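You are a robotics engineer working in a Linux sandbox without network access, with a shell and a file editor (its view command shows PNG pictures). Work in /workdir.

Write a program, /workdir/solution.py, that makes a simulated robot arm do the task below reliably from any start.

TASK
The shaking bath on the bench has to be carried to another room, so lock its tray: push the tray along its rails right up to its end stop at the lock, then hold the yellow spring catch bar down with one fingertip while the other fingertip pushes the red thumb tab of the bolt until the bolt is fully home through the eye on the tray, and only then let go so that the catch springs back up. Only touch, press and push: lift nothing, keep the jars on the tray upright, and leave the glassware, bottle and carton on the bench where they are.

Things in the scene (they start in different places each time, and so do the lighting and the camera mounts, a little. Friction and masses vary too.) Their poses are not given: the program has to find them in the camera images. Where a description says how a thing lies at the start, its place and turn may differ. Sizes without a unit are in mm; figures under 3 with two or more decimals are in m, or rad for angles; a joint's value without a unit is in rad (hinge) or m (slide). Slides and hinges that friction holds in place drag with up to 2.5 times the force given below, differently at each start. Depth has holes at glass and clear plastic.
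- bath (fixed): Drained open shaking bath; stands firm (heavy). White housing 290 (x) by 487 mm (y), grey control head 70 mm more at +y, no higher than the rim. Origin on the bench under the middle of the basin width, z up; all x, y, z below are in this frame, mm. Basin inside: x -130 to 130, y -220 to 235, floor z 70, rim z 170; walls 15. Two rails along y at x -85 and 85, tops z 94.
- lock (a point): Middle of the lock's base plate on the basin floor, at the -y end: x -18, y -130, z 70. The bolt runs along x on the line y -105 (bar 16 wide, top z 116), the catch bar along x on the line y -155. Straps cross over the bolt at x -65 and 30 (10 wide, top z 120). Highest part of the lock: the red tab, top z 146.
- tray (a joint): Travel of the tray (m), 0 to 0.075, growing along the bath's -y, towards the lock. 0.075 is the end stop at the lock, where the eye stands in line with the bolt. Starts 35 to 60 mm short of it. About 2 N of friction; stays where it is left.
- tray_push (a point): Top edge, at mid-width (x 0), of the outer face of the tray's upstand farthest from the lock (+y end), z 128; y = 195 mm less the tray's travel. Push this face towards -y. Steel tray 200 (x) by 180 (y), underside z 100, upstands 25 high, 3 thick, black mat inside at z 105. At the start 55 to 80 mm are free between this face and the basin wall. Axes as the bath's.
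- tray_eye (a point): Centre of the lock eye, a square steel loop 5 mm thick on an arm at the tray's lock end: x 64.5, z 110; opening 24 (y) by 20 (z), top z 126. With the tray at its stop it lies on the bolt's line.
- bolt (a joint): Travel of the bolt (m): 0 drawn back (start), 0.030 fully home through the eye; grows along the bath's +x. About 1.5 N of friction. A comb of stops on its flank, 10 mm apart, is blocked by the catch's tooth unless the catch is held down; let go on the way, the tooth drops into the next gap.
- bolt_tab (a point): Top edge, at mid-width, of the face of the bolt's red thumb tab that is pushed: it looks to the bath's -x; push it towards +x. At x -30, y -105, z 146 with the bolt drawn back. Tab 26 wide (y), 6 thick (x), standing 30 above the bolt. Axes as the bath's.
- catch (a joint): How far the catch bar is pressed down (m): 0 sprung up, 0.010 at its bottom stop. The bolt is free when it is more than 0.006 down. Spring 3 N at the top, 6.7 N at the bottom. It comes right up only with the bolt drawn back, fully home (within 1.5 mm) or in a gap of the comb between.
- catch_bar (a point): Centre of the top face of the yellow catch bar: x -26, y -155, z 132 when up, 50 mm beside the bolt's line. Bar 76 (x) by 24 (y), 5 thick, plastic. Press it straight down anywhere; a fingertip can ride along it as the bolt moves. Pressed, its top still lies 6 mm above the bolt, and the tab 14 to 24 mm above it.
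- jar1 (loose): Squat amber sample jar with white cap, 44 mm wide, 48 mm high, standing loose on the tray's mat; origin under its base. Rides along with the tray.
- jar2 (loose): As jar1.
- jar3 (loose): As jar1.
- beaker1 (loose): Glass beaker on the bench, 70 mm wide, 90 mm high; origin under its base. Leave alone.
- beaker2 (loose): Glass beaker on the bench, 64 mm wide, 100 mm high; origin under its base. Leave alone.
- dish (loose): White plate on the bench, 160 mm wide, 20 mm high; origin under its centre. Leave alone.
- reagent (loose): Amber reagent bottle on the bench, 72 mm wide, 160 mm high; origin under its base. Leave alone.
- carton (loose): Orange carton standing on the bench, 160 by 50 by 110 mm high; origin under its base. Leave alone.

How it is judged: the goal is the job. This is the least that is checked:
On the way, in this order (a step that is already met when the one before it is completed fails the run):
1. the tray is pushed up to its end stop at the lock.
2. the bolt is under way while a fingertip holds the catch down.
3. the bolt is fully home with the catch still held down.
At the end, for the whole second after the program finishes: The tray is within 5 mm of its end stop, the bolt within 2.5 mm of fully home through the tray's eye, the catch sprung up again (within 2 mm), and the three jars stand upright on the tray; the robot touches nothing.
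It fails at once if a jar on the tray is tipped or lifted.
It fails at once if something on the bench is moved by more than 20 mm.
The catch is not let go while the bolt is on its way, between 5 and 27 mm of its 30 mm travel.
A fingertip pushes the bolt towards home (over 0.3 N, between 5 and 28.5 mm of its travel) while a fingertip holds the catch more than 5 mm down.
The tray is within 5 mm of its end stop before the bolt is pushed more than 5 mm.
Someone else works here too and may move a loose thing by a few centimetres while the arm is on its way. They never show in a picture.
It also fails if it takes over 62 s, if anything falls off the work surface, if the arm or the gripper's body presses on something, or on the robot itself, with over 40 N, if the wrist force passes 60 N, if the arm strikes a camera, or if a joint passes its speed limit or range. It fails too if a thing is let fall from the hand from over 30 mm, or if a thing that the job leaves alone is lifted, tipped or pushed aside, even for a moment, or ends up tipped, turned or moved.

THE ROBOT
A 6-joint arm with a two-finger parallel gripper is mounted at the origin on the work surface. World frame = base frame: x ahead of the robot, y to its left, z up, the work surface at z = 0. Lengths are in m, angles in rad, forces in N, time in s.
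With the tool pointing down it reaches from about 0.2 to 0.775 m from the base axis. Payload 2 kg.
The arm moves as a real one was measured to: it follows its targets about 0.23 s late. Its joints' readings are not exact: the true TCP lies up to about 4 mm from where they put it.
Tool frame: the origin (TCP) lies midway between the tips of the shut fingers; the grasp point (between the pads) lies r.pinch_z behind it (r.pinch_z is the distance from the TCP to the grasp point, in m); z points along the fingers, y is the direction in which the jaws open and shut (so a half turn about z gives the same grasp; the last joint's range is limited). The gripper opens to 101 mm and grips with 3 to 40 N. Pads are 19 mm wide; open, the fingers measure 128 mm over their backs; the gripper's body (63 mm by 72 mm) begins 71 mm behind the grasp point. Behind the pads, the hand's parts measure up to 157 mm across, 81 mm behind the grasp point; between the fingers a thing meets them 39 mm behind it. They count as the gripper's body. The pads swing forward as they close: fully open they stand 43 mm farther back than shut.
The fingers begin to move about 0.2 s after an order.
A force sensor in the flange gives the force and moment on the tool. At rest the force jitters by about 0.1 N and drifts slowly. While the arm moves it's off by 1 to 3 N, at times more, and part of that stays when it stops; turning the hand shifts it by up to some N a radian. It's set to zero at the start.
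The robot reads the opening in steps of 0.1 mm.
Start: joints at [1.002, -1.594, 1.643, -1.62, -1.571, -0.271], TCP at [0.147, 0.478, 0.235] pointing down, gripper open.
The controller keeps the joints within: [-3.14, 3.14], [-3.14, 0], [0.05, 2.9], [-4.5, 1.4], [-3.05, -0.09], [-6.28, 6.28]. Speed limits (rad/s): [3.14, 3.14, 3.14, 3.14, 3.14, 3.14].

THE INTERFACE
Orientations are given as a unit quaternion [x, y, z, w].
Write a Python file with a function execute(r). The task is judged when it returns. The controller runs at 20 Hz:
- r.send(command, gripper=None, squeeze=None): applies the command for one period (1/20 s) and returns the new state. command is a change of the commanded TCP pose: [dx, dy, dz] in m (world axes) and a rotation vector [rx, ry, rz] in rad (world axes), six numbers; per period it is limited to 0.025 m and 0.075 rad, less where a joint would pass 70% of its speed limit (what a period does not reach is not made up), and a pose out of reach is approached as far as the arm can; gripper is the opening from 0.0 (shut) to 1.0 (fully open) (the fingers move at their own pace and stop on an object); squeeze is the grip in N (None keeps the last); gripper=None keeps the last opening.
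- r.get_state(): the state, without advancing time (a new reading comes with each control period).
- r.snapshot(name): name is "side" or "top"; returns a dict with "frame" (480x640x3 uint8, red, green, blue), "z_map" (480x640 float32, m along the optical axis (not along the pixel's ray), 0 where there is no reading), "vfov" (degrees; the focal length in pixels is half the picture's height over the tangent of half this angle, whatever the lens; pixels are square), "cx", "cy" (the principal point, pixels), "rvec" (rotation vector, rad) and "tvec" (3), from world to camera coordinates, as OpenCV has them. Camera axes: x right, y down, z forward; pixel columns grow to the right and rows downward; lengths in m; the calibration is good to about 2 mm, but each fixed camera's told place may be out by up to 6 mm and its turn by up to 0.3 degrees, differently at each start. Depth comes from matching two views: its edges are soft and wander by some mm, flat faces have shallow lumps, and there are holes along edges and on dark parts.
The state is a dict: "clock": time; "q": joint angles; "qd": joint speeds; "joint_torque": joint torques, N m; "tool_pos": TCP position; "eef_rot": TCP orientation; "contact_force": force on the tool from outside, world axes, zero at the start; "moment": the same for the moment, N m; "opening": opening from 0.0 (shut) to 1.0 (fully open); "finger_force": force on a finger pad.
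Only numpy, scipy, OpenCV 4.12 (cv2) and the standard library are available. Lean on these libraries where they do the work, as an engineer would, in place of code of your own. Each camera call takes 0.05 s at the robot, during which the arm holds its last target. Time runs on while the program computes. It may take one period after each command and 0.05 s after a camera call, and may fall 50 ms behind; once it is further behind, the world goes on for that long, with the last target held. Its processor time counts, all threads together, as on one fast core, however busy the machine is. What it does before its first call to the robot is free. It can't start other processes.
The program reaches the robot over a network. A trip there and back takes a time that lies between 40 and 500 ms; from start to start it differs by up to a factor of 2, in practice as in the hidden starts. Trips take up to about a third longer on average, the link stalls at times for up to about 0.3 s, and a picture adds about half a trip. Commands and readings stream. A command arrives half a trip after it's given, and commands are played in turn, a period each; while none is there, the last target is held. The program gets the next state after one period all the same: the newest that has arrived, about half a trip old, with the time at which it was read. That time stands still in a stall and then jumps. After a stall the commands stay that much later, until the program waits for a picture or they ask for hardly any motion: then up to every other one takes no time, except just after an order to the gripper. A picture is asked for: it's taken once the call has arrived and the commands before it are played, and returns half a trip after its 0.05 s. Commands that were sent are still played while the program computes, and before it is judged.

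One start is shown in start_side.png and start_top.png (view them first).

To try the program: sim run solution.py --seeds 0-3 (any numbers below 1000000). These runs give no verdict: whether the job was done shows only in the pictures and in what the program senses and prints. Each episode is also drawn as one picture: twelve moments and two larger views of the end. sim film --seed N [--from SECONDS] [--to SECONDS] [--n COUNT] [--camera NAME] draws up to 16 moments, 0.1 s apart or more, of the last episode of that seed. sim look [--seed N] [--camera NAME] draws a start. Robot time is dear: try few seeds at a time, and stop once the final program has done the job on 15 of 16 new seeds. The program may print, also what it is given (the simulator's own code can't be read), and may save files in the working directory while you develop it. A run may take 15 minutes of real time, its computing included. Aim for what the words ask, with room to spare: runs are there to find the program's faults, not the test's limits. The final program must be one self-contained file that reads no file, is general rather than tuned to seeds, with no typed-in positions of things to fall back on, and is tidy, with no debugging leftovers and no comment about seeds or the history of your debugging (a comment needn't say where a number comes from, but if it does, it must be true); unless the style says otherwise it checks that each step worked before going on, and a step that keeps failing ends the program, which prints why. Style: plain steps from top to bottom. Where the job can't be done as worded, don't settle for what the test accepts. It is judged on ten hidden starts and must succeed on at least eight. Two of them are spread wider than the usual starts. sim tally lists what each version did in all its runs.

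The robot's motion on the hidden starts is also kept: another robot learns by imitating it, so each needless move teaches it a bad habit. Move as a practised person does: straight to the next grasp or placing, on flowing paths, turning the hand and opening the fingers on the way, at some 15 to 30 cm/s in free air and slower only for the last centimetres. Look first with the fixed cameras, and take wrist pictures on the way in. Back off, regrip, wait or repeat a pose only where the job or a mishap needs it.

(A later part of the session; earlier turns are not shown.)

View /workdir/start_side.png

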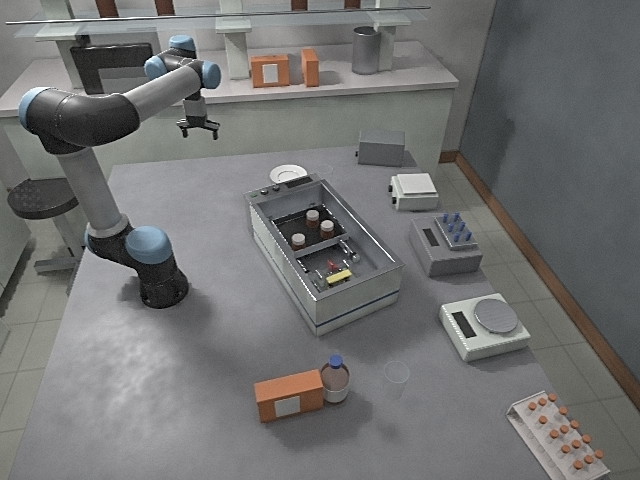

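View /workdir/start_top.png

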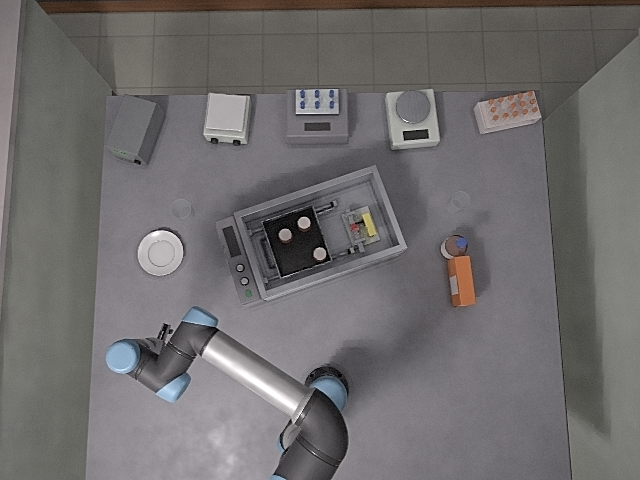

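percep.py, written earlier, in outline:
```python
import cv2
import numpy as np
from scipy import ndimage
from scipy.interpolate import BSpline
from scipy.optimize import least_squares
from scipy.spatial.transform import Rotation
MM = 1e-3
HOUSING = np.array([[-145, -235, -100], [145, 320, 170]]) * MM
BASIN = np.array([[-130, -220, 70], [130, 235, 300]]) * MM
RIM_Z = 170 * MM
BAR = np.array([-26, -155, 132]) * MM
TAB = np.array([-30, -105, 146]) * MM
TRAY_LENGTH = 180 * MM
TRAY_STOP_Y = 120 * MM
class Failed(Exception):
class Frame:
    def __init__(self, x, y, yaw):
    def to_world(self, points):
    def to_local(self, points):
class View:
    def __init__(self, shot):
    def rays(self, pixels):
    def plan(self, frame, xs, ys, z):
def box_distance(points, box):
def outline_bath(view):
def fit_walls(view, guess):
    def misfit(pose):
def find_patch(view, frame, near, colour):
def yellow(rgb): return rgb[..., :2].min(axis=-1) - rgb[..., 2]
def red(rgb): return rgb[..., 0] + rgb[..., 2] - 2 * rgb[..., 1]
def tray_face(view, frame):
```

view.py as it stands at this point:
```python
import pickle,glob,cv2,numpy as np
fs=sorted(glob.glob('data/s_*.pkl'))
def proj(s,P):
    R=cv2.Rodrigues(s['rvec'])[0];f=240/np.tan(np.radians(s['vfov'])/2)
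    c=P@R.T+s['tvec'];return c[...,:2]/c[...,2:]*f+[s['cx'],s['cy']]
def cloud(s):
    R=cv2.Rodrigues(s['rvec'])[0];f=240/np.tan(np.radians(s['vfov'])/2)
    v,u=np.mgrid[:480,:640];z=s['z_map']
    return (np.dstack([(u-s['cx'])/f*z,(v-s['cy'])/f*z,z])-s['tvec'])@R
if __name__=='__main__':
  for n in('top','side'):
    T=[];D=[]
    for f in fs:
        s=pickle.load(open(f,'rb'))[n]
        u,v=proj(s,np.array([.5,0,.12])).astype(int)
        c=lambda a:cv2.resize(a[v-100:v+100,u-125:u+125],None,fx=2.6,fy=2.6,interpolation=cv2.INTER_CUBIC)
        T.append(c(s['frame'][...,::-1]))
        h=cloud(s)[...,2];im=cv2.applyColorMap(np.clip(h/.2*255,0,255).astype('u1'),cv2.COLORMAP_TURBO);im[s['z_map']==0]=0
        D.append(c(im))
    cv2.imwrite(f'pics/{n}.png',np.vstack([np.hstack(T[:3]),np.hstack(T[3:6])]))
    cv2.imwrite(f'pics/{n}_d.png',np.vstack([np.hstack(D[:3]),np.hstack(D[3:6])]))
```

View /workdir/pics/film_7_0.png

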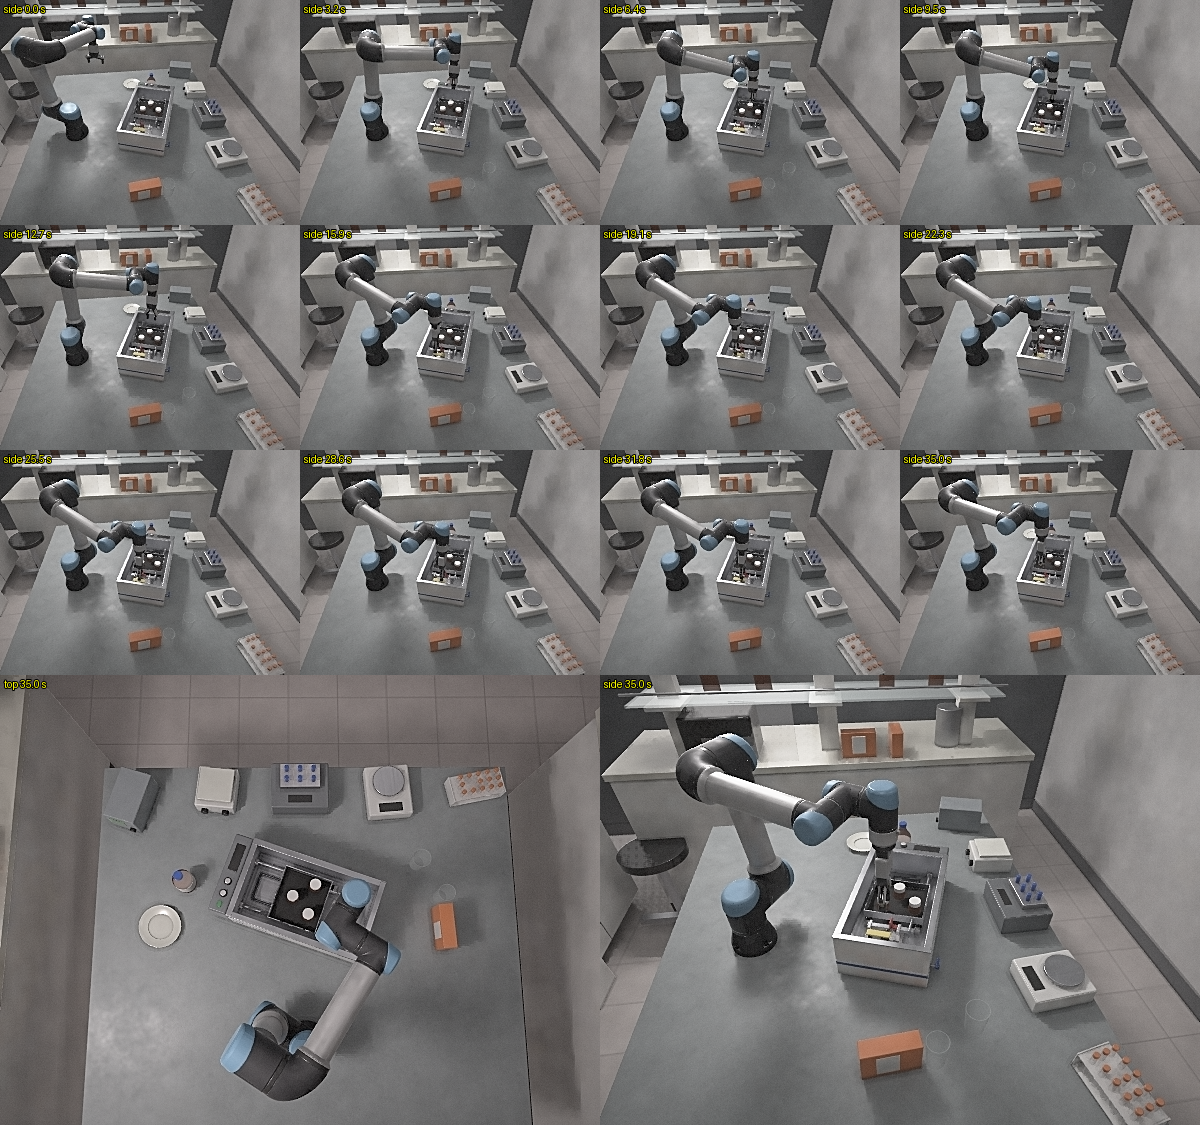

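```bash
cd /workdir; cat > t2.py <<'E'
from percep import *
import pickle
np.set_printoptions(precision=2,suppress=True,linewidth=170)
L,sh,a,b=pickle.load(open('data/exp.pkl','rb'))
for t0,t1 in((5.6,6.6),(18.2,21.3),(24,26)):print(L[(L[:,0]>t0)&(L[:,0]<t1),15]*2)
print(np.diff(L[:,0]).max(),(np.diff(L[:,0])==0).mean())
from view import proj
bath,_,_=locate(View(sh['top']),View(sh['side']))
o=[]
for d in(sh,a,b):
    u,v=proj(d['side'],bath.to_world([-.02,-.13,.16])).astype(int)
    o.append(cv2.resize(d['side']['frame'][v-45:v+35,u-40:u+40,::-1],None,fx=7,fy=7,interpolation=cv2.INTER_CUBIC))
cv2.imwrite('pics/lock.png',np.hstack(o))
E
python3 t2.py
```

View /workdir/pics/lock.png

```text
[0.   0.   0.   9.34 5.56 5.19 5.18 5.16 5.13 5.11 5.07 5.03 5.01 4.97 4.93 4.9  4.87 4.86 4.85]
[ 0.    0.    0.    0.    0.    0.    2.57  2.63  2.68  2.76  2.81  2.87  2.97  3.02  3.1   3.18  3.22  3.31  3.37  3.44  3.52  3.58  3.61  3.71  3.76  3.83  3.91  3.99
  4.05  4.09  4.17  4.25  4.33  4.35  4.46  4.52  4.6   4.63  4.72  4.79  4.87  4.93  5.01  5.06  5.12  5.2   5.26  5.34  5.4   5.47  5.55  5.62  5.68  5.75  5.79  5.89
  5.95  6.01  6.07 10.16 10.97 14.14]
[5.97 5.97 5.97 5.97 5.97 5.97 5.98 5.98 5.99 6.   6.01 6.01 6.03 6.03 6.02 6.01 6.   5.99 5.99 5.99 5.98 9.2  9.12 9.11 9.1  9.1  9.09 9.08 9.07 9.06 9.04 9.03 9.02
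 9.01 9.   9.   8.99 8.99 8.99 8.99]
0.46669999999999945 0.04482225656877898
yaw [-19.51 -19.29] diff [-1.75  1.12  0.  ] 1865 61.608147 tab (array([-0.02, -0.1 ,  0.15]), 464, np.float32(49.471382))
```

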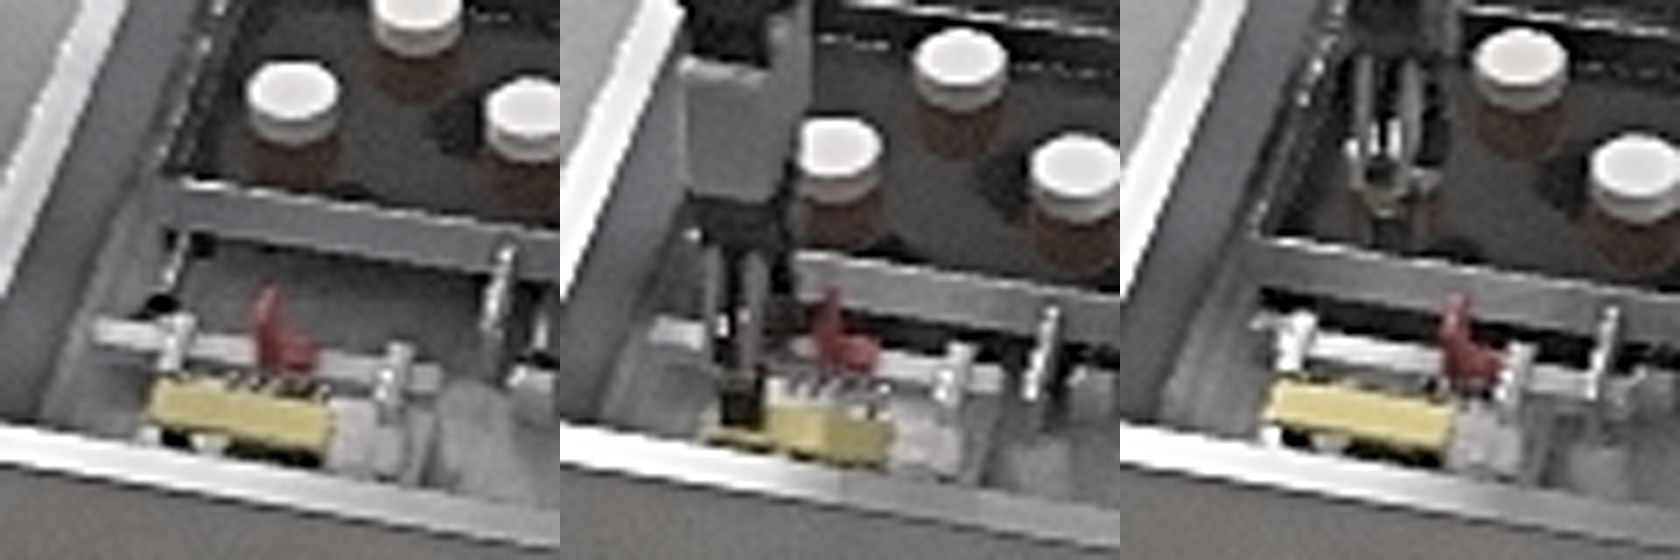

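```bash
cd /workdir; cat > solution.py <<'E'
"""Lock the shaking bath's tray.

The fixed cameras place the bath to within some millimetres; touch does the rest.
Readings come late and the stops are hard, so each push feels where it first meets
its part, runs the part's known stroke from there, and creeps only the last bit.
Positions are in the bath's frame unless they are called world positions.
"""
from collections import namedtuple

import cv2
import numpy as np
from scipy import ndimage
from scipy.interpolate import BSpline
from scipy.optimize import least_squares
from scipy.spatial.transform import Rotation

MM = 1e-3
PERIOD = 0.05
TRIES = 3
X, Y, Z = np.eye(3)

# The bath. The housing is continued below the bench and the basin above the rim.
HOUSING = np.array([[-145, -235, -100], [145, 320, 170]]) * MM
BASIN = np.array([[-130, -220, 70], [130, 235, 300]]) * MM
RIM_Z = HOUSING[1, 2]
BACK_WALL_Y = BASIN[1, 1]
TRAY_LENGTH = 180 * MM
TRAY_STOP_Y = 120 * MM          # the pushed face, with the tray at its end stop
TRAY_PUSH_Z = 114 * MM          # half way up that face
BAR = np.array([-26, -155, 132]) * MM
BAR_AREA = 76 * 24 * MM**2
TAB = np.array([-30, -105, 146]) * MM
BOLT_TRAVEL = 30 * MM

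# The hand.
PAD_HALF_WIDTH = 9.5 * MM
LOCK_OPENING = 0.4              # puts the fingertips on the bar's and the bolt's lines
TIP_SETBACK = 5 * MM            # fingertips behind the TCP at that opening

# Motion and touch.
TRAVEL_Z = 220 * MM
AIR_SPEED = 0.28
ACCELERATION = 0.7
TURN_RADIUS = 0.2               # a radian of turn counts as this much path
FEEL_SPEED = 20 * MM
CREEP_SPEED = 2.5 * MM
PUSH_ACCELERATION = 0.15
TOUCH_FORCE = 0.8
BUMP_FORCE = 25.0
PLACE_DOUBT = 12 * MM           # how far a part may be from where it was seen


class Failed(Exception):
    """A step did not work; the message says why."""


class Frame:
    """A frame standing on the bench."""

    def __init__(self, x, y, yaw):
        self.origin = np.array([x, y, 0.0])
        self.yaw = yaw
        self.axes = Rotation.from_euler("z", yaw).as_matrix()

    def to_world(self, points):
        return points @ self.axes.T + self.origin

    def to_local(self, points):
        return (points - self.origin) @ self.axes

    def shifted(self, offset):
        return Frame(*self.to_world(offset)[:2], self.yaw)


class View:
    """A camera picture, its told tilt and height corrected against the bench."""

    def __init__(self, shot):
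        depth = shot["z_map"]
        self.rgb = shot["frame"].astype(np.float32)
        self.focal = depth.shape[0] / 2 / np.tan(np.radians(shot["vfov"]) / 2)
        self.centre = np.array([shot["cx"], shot["cy"]])
        axes = Rotation.from_rotvec(shot["rvec"]).as_matrix()
        eye = -shot["tvec"] @ axes
        rows, cols = np.nonzero(depth)
        rays = np.c_[(np.c_[cols, rows] - self.centre) / self.focal, np.ones(len(rows))]
        seen = rays * depth[rows, cols, None]

        bench = seen[::5] @ axes + eye
        bench = bench[(abs(bench[:, 2]) < 20 * MM) & (np.hypot(bench[:, 0], bench[:, 1]) < 1.0)]
        terms = np.c_[bench[:, :2] - eye[:2], np.ones(len(bench))]
        flat = np.ones(len(bench), bool)
        for _ in range(4):
            plane = np.linalg.lstsq(terms[flat], bench[flat, 2], rcond=None)[0]
            misfit = bench[:, 2] - terms @ plane
            flat = abs(misfit) < 2.5 * misfit[flat].std()

        self.axes = axes @ Rotation.from_rotvec([plane[1], -plane[0], 0]).as_matrix()
        self.eye = eye - plane[2] * Z
        self.points = seen @ self.axes + self.eye

    def plan(self, frame, xs, ys, z):
        """The colours on a level grid in a frame: rows along ys, columns along xs."""
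        grid = np.stack(np.broadcast_arrays(xs[None, :], ys[:, None], z), axis=-1)
        seen = (frame.to_world(grid) - self.eye) @ self.axes.T
        pixels = seen[..., :2] / seen[..., 2:] * self.focal + self.centre
        return cv2.remap(self.rgb, pixels.astype(np.float32), None, cv2.INTER_LINEAR)


def box_distance(points, box):
    """Signed distance to a box given by two corners; negative inside."""
    out = abs(points - box.mean(axis=0)) - (box[1] - box[0]) / 2
    return np.linalg.norm(np.maximum(out, 0), axis=1) + np.minimum(out.max(axis=1), 0)


def outline_bath(view):
    """The bath's rough frame, from the patch at rim height that has its size."""
    rim = view.points[abs(view.points[:, 2] - RIM_Z) < 15 * MM]
    cells = ((rim[:, :2] - rim[:, :2].min(axis=0)) / (7 * MM)).astype(int)
    grid = np.zeros(cells.max(axis=0) + 1, bool)
    grid[tuple(cells.T)] = True
    labels = ndimage.label(grid, np.ones((3, 3)))[0][tuple(cells.T)]
    for label in np.argsort(-np.bincount(labels))[:5]:
        patch = rim[labels == label]
        centre, size, angle = cv2.minAreaRect(patch[:, :2].astype(np.float32))
        if np.allclose(sorted(size), (HOUSING[1] - HOUSING[0])[:2], atol=40 * MM):
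            middle = Frame(*centre, np.radians(angle if size[0] < size[1] else angle + 90))
            if middle.to_local(patch)[:, 1].mean() < 0:     # the control head marks +y
                middle = Frame(*centre, middle.yaw - np.pi)
            return middle.shifted(-HOUSING[:, 1].mean() * Y)
    raise Failed("the top camera shows nothing of the bath's size")


def fit_walls(view, guess):
    """The bath's frame that fits its walls to the depth points near them."""
    points = view.points[abs(view.points[:, 2] - RIM_Z / 2 - 20 * MM) < RIM_Z / 2]
    outside = box_distance(guess.to_local(points)[:, :2], BASIN[:, :2])
    points = points[(outside > -15 * MM) & (outside < 30 * MM)][::3]
    if len(points) < 200:
        raise Failed("a camera shows too little of the bath's walls")

    def misfit(pose):
        local = Frame(*pose).to_local(points)
        return np.maximum(box_distance(local, HOUSING), -box_distance(local, BASIN))

    start = [*guess.origin[:2], guess.yaw]
    return Frame(*least_squares(misfit, start, loss="soft_l1", f_scale=3 * MM).x)


def centre_on_bar(view, frame):
    """The frame shifted so that the yellow bar lies where it belongs."""
    span = np.arange(-55, 56) * MM
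    rgb = view.plan(frame, BAR[0] + span, BAR[1] + span, BAR[2])
    yellow = rgb[..., :2].min(axis=-1) - rgb[..., 2]
    yellow -= np.median(yellow)
    labels, _ = ndimage.label(yellow > ndimage.gaussian_filter(yellow, 3).max() / 2)
    largest = np.bincount(labels.ravel(), minlength=2)[1:].argmax() + 1
    rows, cols = np.nonzero(labels == largest)
    if not 0.7 < len(rows) * MM**2 / BAR_AREA < 1.4:
        raise Failed("the yellow catch bar is not seen in the basin")
    return frame.shifted(span[cols].mean() * X + span[rows].mean() * Y)


def find_tray_face(view, frame):
    """The y of the tray's pushed face, from the darkest stretch of the mat's length."""
    ys = np.arange(-80, 225) * MM
    grey = view.plan(frame, np.arange(-85, 86, 3) * MM, ys, 120 * MM).mean(axis=-1)
    shade = np.log1p(np.median(grey, axis=1))
    mat_rows = round(TRAY_LENGTH / MM) - 6
    face = ys[ndimage.uniform_filter1d(shade, mat_rows).argmin()] + TRAY_LENGTH / 2
    if not TRAY_STOP_Y < face < BACK_WALL_Y - 35 * MM:
        raise Failed("the tray is not seen on its rails")
    return face


def look(r):
    """The bath's frame, as the mean of both cameras, and the y of the tray's face."""
    for tries_left in reversed(range(TRIES)):
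        shots = r.snapshot("top"), r.snapshot("side")
        top, side = map(View, shots)
        try:
            rough = outline_bath(top)
            by_top = centre_on_bar(top, fit_walls(top, rough))
            by_side = fit_walls(side, rough)
            origins = by_top.origin, by_side.origin
            if np.linalg.norm(np.subtract(*origins)) > 2 * PLACE_DOUBT:
                raise Failed("the cameras disagree on where the bath stands")
            bath = Frame(*np.mean(origins, axis=0)[:2], (by_top.yaw + by_side.yaw) / 2)
            return bath, find_tray_face(top, by_top)
        except Failed:
            if not tries_left:
                raise


Reading = namedtuple("Reading", "clock position load")
# Distances along a push: last reading in free air, first in touch, and where it ended.
Push = namedtuple("Push", "free touch end stopped")


class Arm:
    """The downward-pointing hand. A pose is x, y, z and the heading of the jaws."""

    def __init__(self, r, frame):
        self.r = r
        self.frame = frame
        self.state = r.get_state()
        self.readings = []
        self.note_reading()
        jaws = Rotation.from_quat(self.state["eef_rot"]).apply(Y) @ frame.axes
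        self.target = np.r_[self.now.position, np.arctan(jaws[1] / jaws[0])]

    def note_reading(self):
        # The finger force is the mean of the two pads; the load is their sum.
        self.now = Reading(self.state["clock"], self.frame.to_local(self.state["tool_pos"]),
                           2 * self.state["finger_force"])
        self.readings.append(self.now)

    def send(self, pose, opening=None):
        change = pose - self.target
        self.target = pose
        self.state = self.r.send(np.r_[self.frame.axes @ change[:3], 0, 0, change[3]],
                                 gripper=opening)
        self.note_reading()

    def advance(self, direction, distance):
        self.send(self.target + np.r_[direction * distance, 0])

    def glide(self, corners, opening=None, start_speed=0.0, end_speed=0.0):
        """Move through free air to the last pose, rounding the corners before it."""
        poses = np.vstack([self.target, corners])
        knots = np.r_[0, 0, np.linspace(0, 1, len(poses) - 1), 1, 1]
        path = BSpline(knots, poses, 2)(np.linspace(0, 1, 400))
        legs = np.diff(path * [1, 1, 1, TURN_RADIUS], axis=0)
        lengths = np.linalg.norm(legs, axis=1)
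        along = np.cumsum(lengths) - lengths / 2
        bend = np.linalg.norm(np.gradient(legs / lengths[:, None], along, axis=0), axis=1)
        caps = np.r_[start_speed**2, np.minimum(AIR_SPEED**2, ACCELERATION / (bend + 1e-6)),
                     end_speed**2]
        places = np.r_[0, along, lengths.sum()]
        speeds = np.sqrt((caps + 2 * ACCELERATION * abs(along[:, None] - places)).min(axis=1))
        times = np.r_[0, np.cumsum(lengths / speeds)]

        for t in np.linspace(0, times[-1], int(np.ceil(times[-1] / PERIOD)) + 1)[1:]:
            self.send(np.array([np.interp(t, times, part) for part in path.T]), opening)
            under_way = np.linalg.norm(self.now.position - path[0, :3]) > 10 * MM
            if under_way and np.linalg.norm(self.state["contact_force"]) > BUMP_FORCE:
                self.send(np.r_[self.now.position, self.target[3]])
                raise Failed("the hand struck something on its way")
        if opening is not None and abs(self.state["opening"] - opening) > 0.03:
            raise Failed("the fingers did not reach their opening")

    def push(self, name, direction, gap, stroke, reach, speed, stop_force):
        """Meet a part about `gap` ahead and move it until it stops or has gone `reach`.

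        The first `stroke` is known to be free and is run at `speed`; the rest is crept.
        """
        start = free = self.target[:3] @ direction
        idle, touch, pace = self.now.load, None, FEEL_SPEED
        clock = self.now.clock
        deadline = clock + 4.0 + (gap + PLACE_DOUBT + reach) / CREEP_SPEED
        while self.now.clock < deadline:
            here, load = self.now.position @ direction, self.now.load - idle
            if touch is None and load > TOUCH_FORCE:
                touch = here
            elif touch is None:
                free = max(free, here)
                idle += 0.2 * load
                if free > start + gap + PLACE_DOUBT:
                    raise Failed(f"no fingertip met the {name}")
            elif load > stop_force and self.now.clock > clock:
                self.advance(direction, here - 1.5 * MM - self.target[:3] @ direction)
                return Push(free, touch, here, stopped=True)
            elif here > touch + reach:
                return Push(free, touch, here, stopped=False)

            # The pads lag the target, so the target may creep a little beyond the reach.
            sent = self.target[:3] @ direction
            room = max(free + stroke - sent, 0.0)
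            pace = min(FEEL_SPEED if touch is None else speed, pace + PUSH_ACCELERATION * PERIOD,
                       np.sqrt(2 * PUSH_ACCELERATION * room), room / PERIOD)
            if self.now.clock > clock and (touch is None or sent < touch + reach + 1.3 * MM):
                pace = max(pace, CREEP_SPEED)
            clock = self.now.clock
            self.advance(direction, pace * PERIOD)
        raise Failed(f"the {name} neither moves nor meets a stop")


def slide_to_stop(arm, name, direction, gap, travel, doubt, speed, stop_force):
    """Push a part home, `travel` give or take `doubt` away; check that its stop came there."""
    first = last = arm.push(name, direction, gap, travel - doubt, travel + 6 * MM,
                            speed, stop_force)
    for tries_left in reversed(range(TRIES)):
        moved = last.end - first.free
        if not last.stopped:
            raise Failed(f"the {name} went {moved / MM:.0f} mm without meeting its stop")
        if moved > travel - doubt - 1.5 * MM:
            print(f"{name}: at its stop after {moved / MM:.1f} mm, {travel / MM:.1f} expected")
            return last.end
        if not tries_left:
            raise Failed(f"the {name} sticks after {moved / MM:.0f} of {travel / MM:.0f} mm")
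        wait_for_relief(arm, direction)
        last = arm.push(name, direction, 2 * MM, 0.0, travel - moved + 6 * MM,
                        CREEP_SPEED, stop_force + 4.0)


def wait_for_relief(arm, direction):
    """Hold still until the readings show the hand eased back from a blocked part."""
    for _ in range(round(1.0 / PERIOD)):
        arm.advance(direction, 0.0)


def press_catch(arm, gap):
    """Hold the catch 7 to 9 mm down, off its bottom stop. Returns the TCP's z at first touch."""
    press = arm.push("catch bar", -Z, gap, stroke=9 * MM, reach=6.8 * MM,
                     speed=FEEL_SPEED, stop_force=9.0)
    if press.stopped and press.end - press.free < 8.5 * MM:
        raise Failed("the catch does not go down")
    print(f"catch: held down with {arm.now.load:.1f} N")
    return -press.touch


def let_go(arm, bar_z):
    """Rise out of the basin. True if the catch followed the fingertip all the way up."""
    first = len(arm.readings)
    while arm.target[2] < bar_z:
        arm.advance(Z - 0.2 * X, 1.5 * FEEL_SPEED * PERIOD)
    x, y, _, heading = arm.target
    arm.glide([[x, y, RIM_Z, heading], [x, y, RIM_Z + 30 * MM, heading]],
              start_speed=1.5 * FEEL_SPEED)
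    return all(reading.load > TOUCH_FORCE for reading in arm.readings[first:]
               if reading.position[2] < bar_z - 3 * MM)


def lock_tray(r):
    # 1. Find the bath and the tray.
    bath, face_y = look(r)
    arm = Arm(r, bath)

    # 2. Dip the shut fingers between the tray and the basin wall, narrow side first.
    touch_y = face_y + PAD_HALF_WIDTH
    dip_y = min(touch_y + 16 * MM, (face_y + BACK_WALL_Y) / 2)
    ready_y = dip_y - 6 * MM
    arm.glide([[0, dip_y, TRAVEL_Z, 0], [0, dip_y, TRAY_PUSH_Z, 0], [0, ready_y, TRAY_PUSH_Z, 0]],
              opening=0.0, end_speed=FEEL_SPEED)

    # 3. Push the tray to its end stop. Where that is felt corrects the cameras' y.
    stop_y = -slide_to_stop(arm, "tray", -Y, ready_y - touch_y, face_y - TRAY_STOP_Y,
                            doubt=2 * MM, speed=50 * MM, stop_force=8.5)
    error_y = stop_y - PAD_HALF_WIDTH - TRAY_STOP_Y

    # 4. Cross over the jars, turning and opening: one tip over the bar, one behind the tab.
    tab_gap, bar_gap = 14 * MM, 8 * MM
    x = TAB[0] - PAD_HALF_WIDTH - tab_gap
    y = (TAB[1] + BAR[1]) / 2 + error_y
    across = -np.pi / 2
    arm.glide([[0, stop_y + 10 * MM, TRAVEL_Z, 0], [x, y, TRAVEL_Z, across],
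               [x, y, BAR[2] - TIP_SETBACK + bar_gap, across]],
              opening=LOCK_OPENING, end_speed=FEEL_SPEED)

    bolt_left = BOLT_TRAVEL
    for _ in range(TRIES):
        # 5. Press the catch down.
        bar_z = press_catch(arm, bar_gap)

        # 6. Slide along the bar, the other fingertip driving the bolt home.
        home_x = slide_to_stop(arm, "bolt", X, tab_gap, bolt_left,
                               doubt=0.0, speed=30 * MM, stop_force=6.0)

        # 7. Let go. The catch springs right up only if the bolt is home.
        if let_go(arm, bar_z):
            print("catch: sprung up; the tray is locked")
            return

        # The catch stayed down: go back to seat the bolt.
        tab_gap, bolt_left = 4 * MM, 0.0
        x = home_x - tab_gap
        arm.glide([[x, y, RIM_Z, across], [x, y, bar_z + bar_gap, across]], end_speed=FEEL_SPEED)
    raise Failed("the catch does not spring up again")


def execute(r):
    try:
        lock_tray(r)
    except Failed as reason:
        print(f"Stopped: {reason}")
E
cat > wrap.txt <<'E'

import pickle
_ex=execute
def execute(r):
    log=[];sh={};A=[]
    oi=Arm.__init__;os_=Arm.send;op=Arm.push
    def init(a,*k): oi(a,*k);A.append(a)
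    def send(a,p,o=None):
        os_(a,p,o);s=a.state;ax=a.frame.axes
        log.append(np.r_[s['clock'],a.target,a.now.position,s['contact_force']@ax,s['moment']@ax,s['opening'],s['finger_force']])
    def push(a,n,*k,**kw):
        t=a.now.clock;p=op(a,n,*k,**kw);print('   ',n,'t %.1f-%.1f'%(t,a.now.clock),np.round(np.array(p[:3])*1e3,1),p[3]);return p
    Arm.__init__=init;Arm.send=send;Arm.push=push
    class P:
        def __getattr__(s,n): return getattr(r,n)
        def snapshot(s,n): sh[n]=r.snapshot(n);return sh[n]
    _ex(P())
    for _ in range(8): r.send(np.zeros(6))
    b={n:r.snapshot(n) for n in('top','side')}
    k=int(abs(sh['top']['tvec'][0])*1e7)%100000
    print('    key',k,A and (A[0].frame.origin.round(3),round(np.degrees(A[0].frame.yaw),1)))
    pickle.dump((np.array(log),sh,b),open(f'data/r_{k}.pkl','wb'))
E
cat solution.py wrap.txt > dev.py; sim run dev.py --seeds 1-3
```

```text
seed 1: ran (16.44 s, 0.08 s of it while the program computed)
  peaks (forces smoothed over 0.04 s; joint_speed as a share of its limit): {'wrist_N': 16.76, 'joint_speed': 0.28}
  printed:
        tray t 3.0-7.3 [-182.3 -181.5 -128.9] True
    tray: at its stop after 53.4 mm, 51.0 expected
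        catch bar t 9.5-10.6 [-127.9 -126.9 -119.9] False
    catch: held down with 5.1 N
        bolt t 10.6-13.5 [-36.7 -35.8  -6.4] True
    bolt: at its stop after 30.4 mm, 30.0 expected
    catch: sprung up; the tray is locked
        key 22382 (array([ 0.61 , -0.012,  0.   ]), np.float64(18.1))
seed 2: ran (15.24 s, 0.08 s of it while the program computed)
  peaks (forces smoothed over 0.04 s; joint_speed as a share of its limit): {'wrist_N': 20.09, 'joint_speed': 0.23}
  printed:
        tray t 3.0-6.4 [-176.4 -175.6 -130.3] True
    tray: at its stop after 46.1 mm, 46.0 expected
        catch bar t 8.6-9.8 [-128.1 -127.1 -119.9] False
    catch: held down with 5.3 N
        bolt t 9.8-12.3 [-37.8 -36.7  -8.1] True
    bolt: at its stop after 29.6 mm, 30.0 expected
    catch: sprung up; the tray is locked
        key 65157 (array([0.522, 0.064, 0.   ]), np.float64(-16.2))
seed 3: ran (16.79 s, 0.08 s of it while the program computed)
  peaks (forces smoothed over 0.04 s; joint_speed as a share of its limit): {'wrist_N': 18.25, 'joint_speed': 0.26}
  printed:
        tray t 3.1-7.5 [-187.3 -186.2 -128. ] True
    tray: at its stop after 59.3 mm, 57.0 expected
        catch bar t 9.7-10.8 [-127.9 -127.  -120.1] False
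    catch: held down with 5.2 N
        bolt t 10.8-13.8 [-38.8 -38.   -8.2] True
    bolt: at its stop after 30.7 mm, 30.0 expected
    catch: sprung up; the tray is locked
        key 61478 (array([ 0.513, -0.125,  0.   ]), np.float64(3.3))
seed 1 drawn, picture: /workdir/pics/film_10_1.png
seed 2 drawn, picture: /workdir/pics/film_10_2.png
seed 3 drawn, picture: /workdir/pics/film_10_3.png
3 run
```

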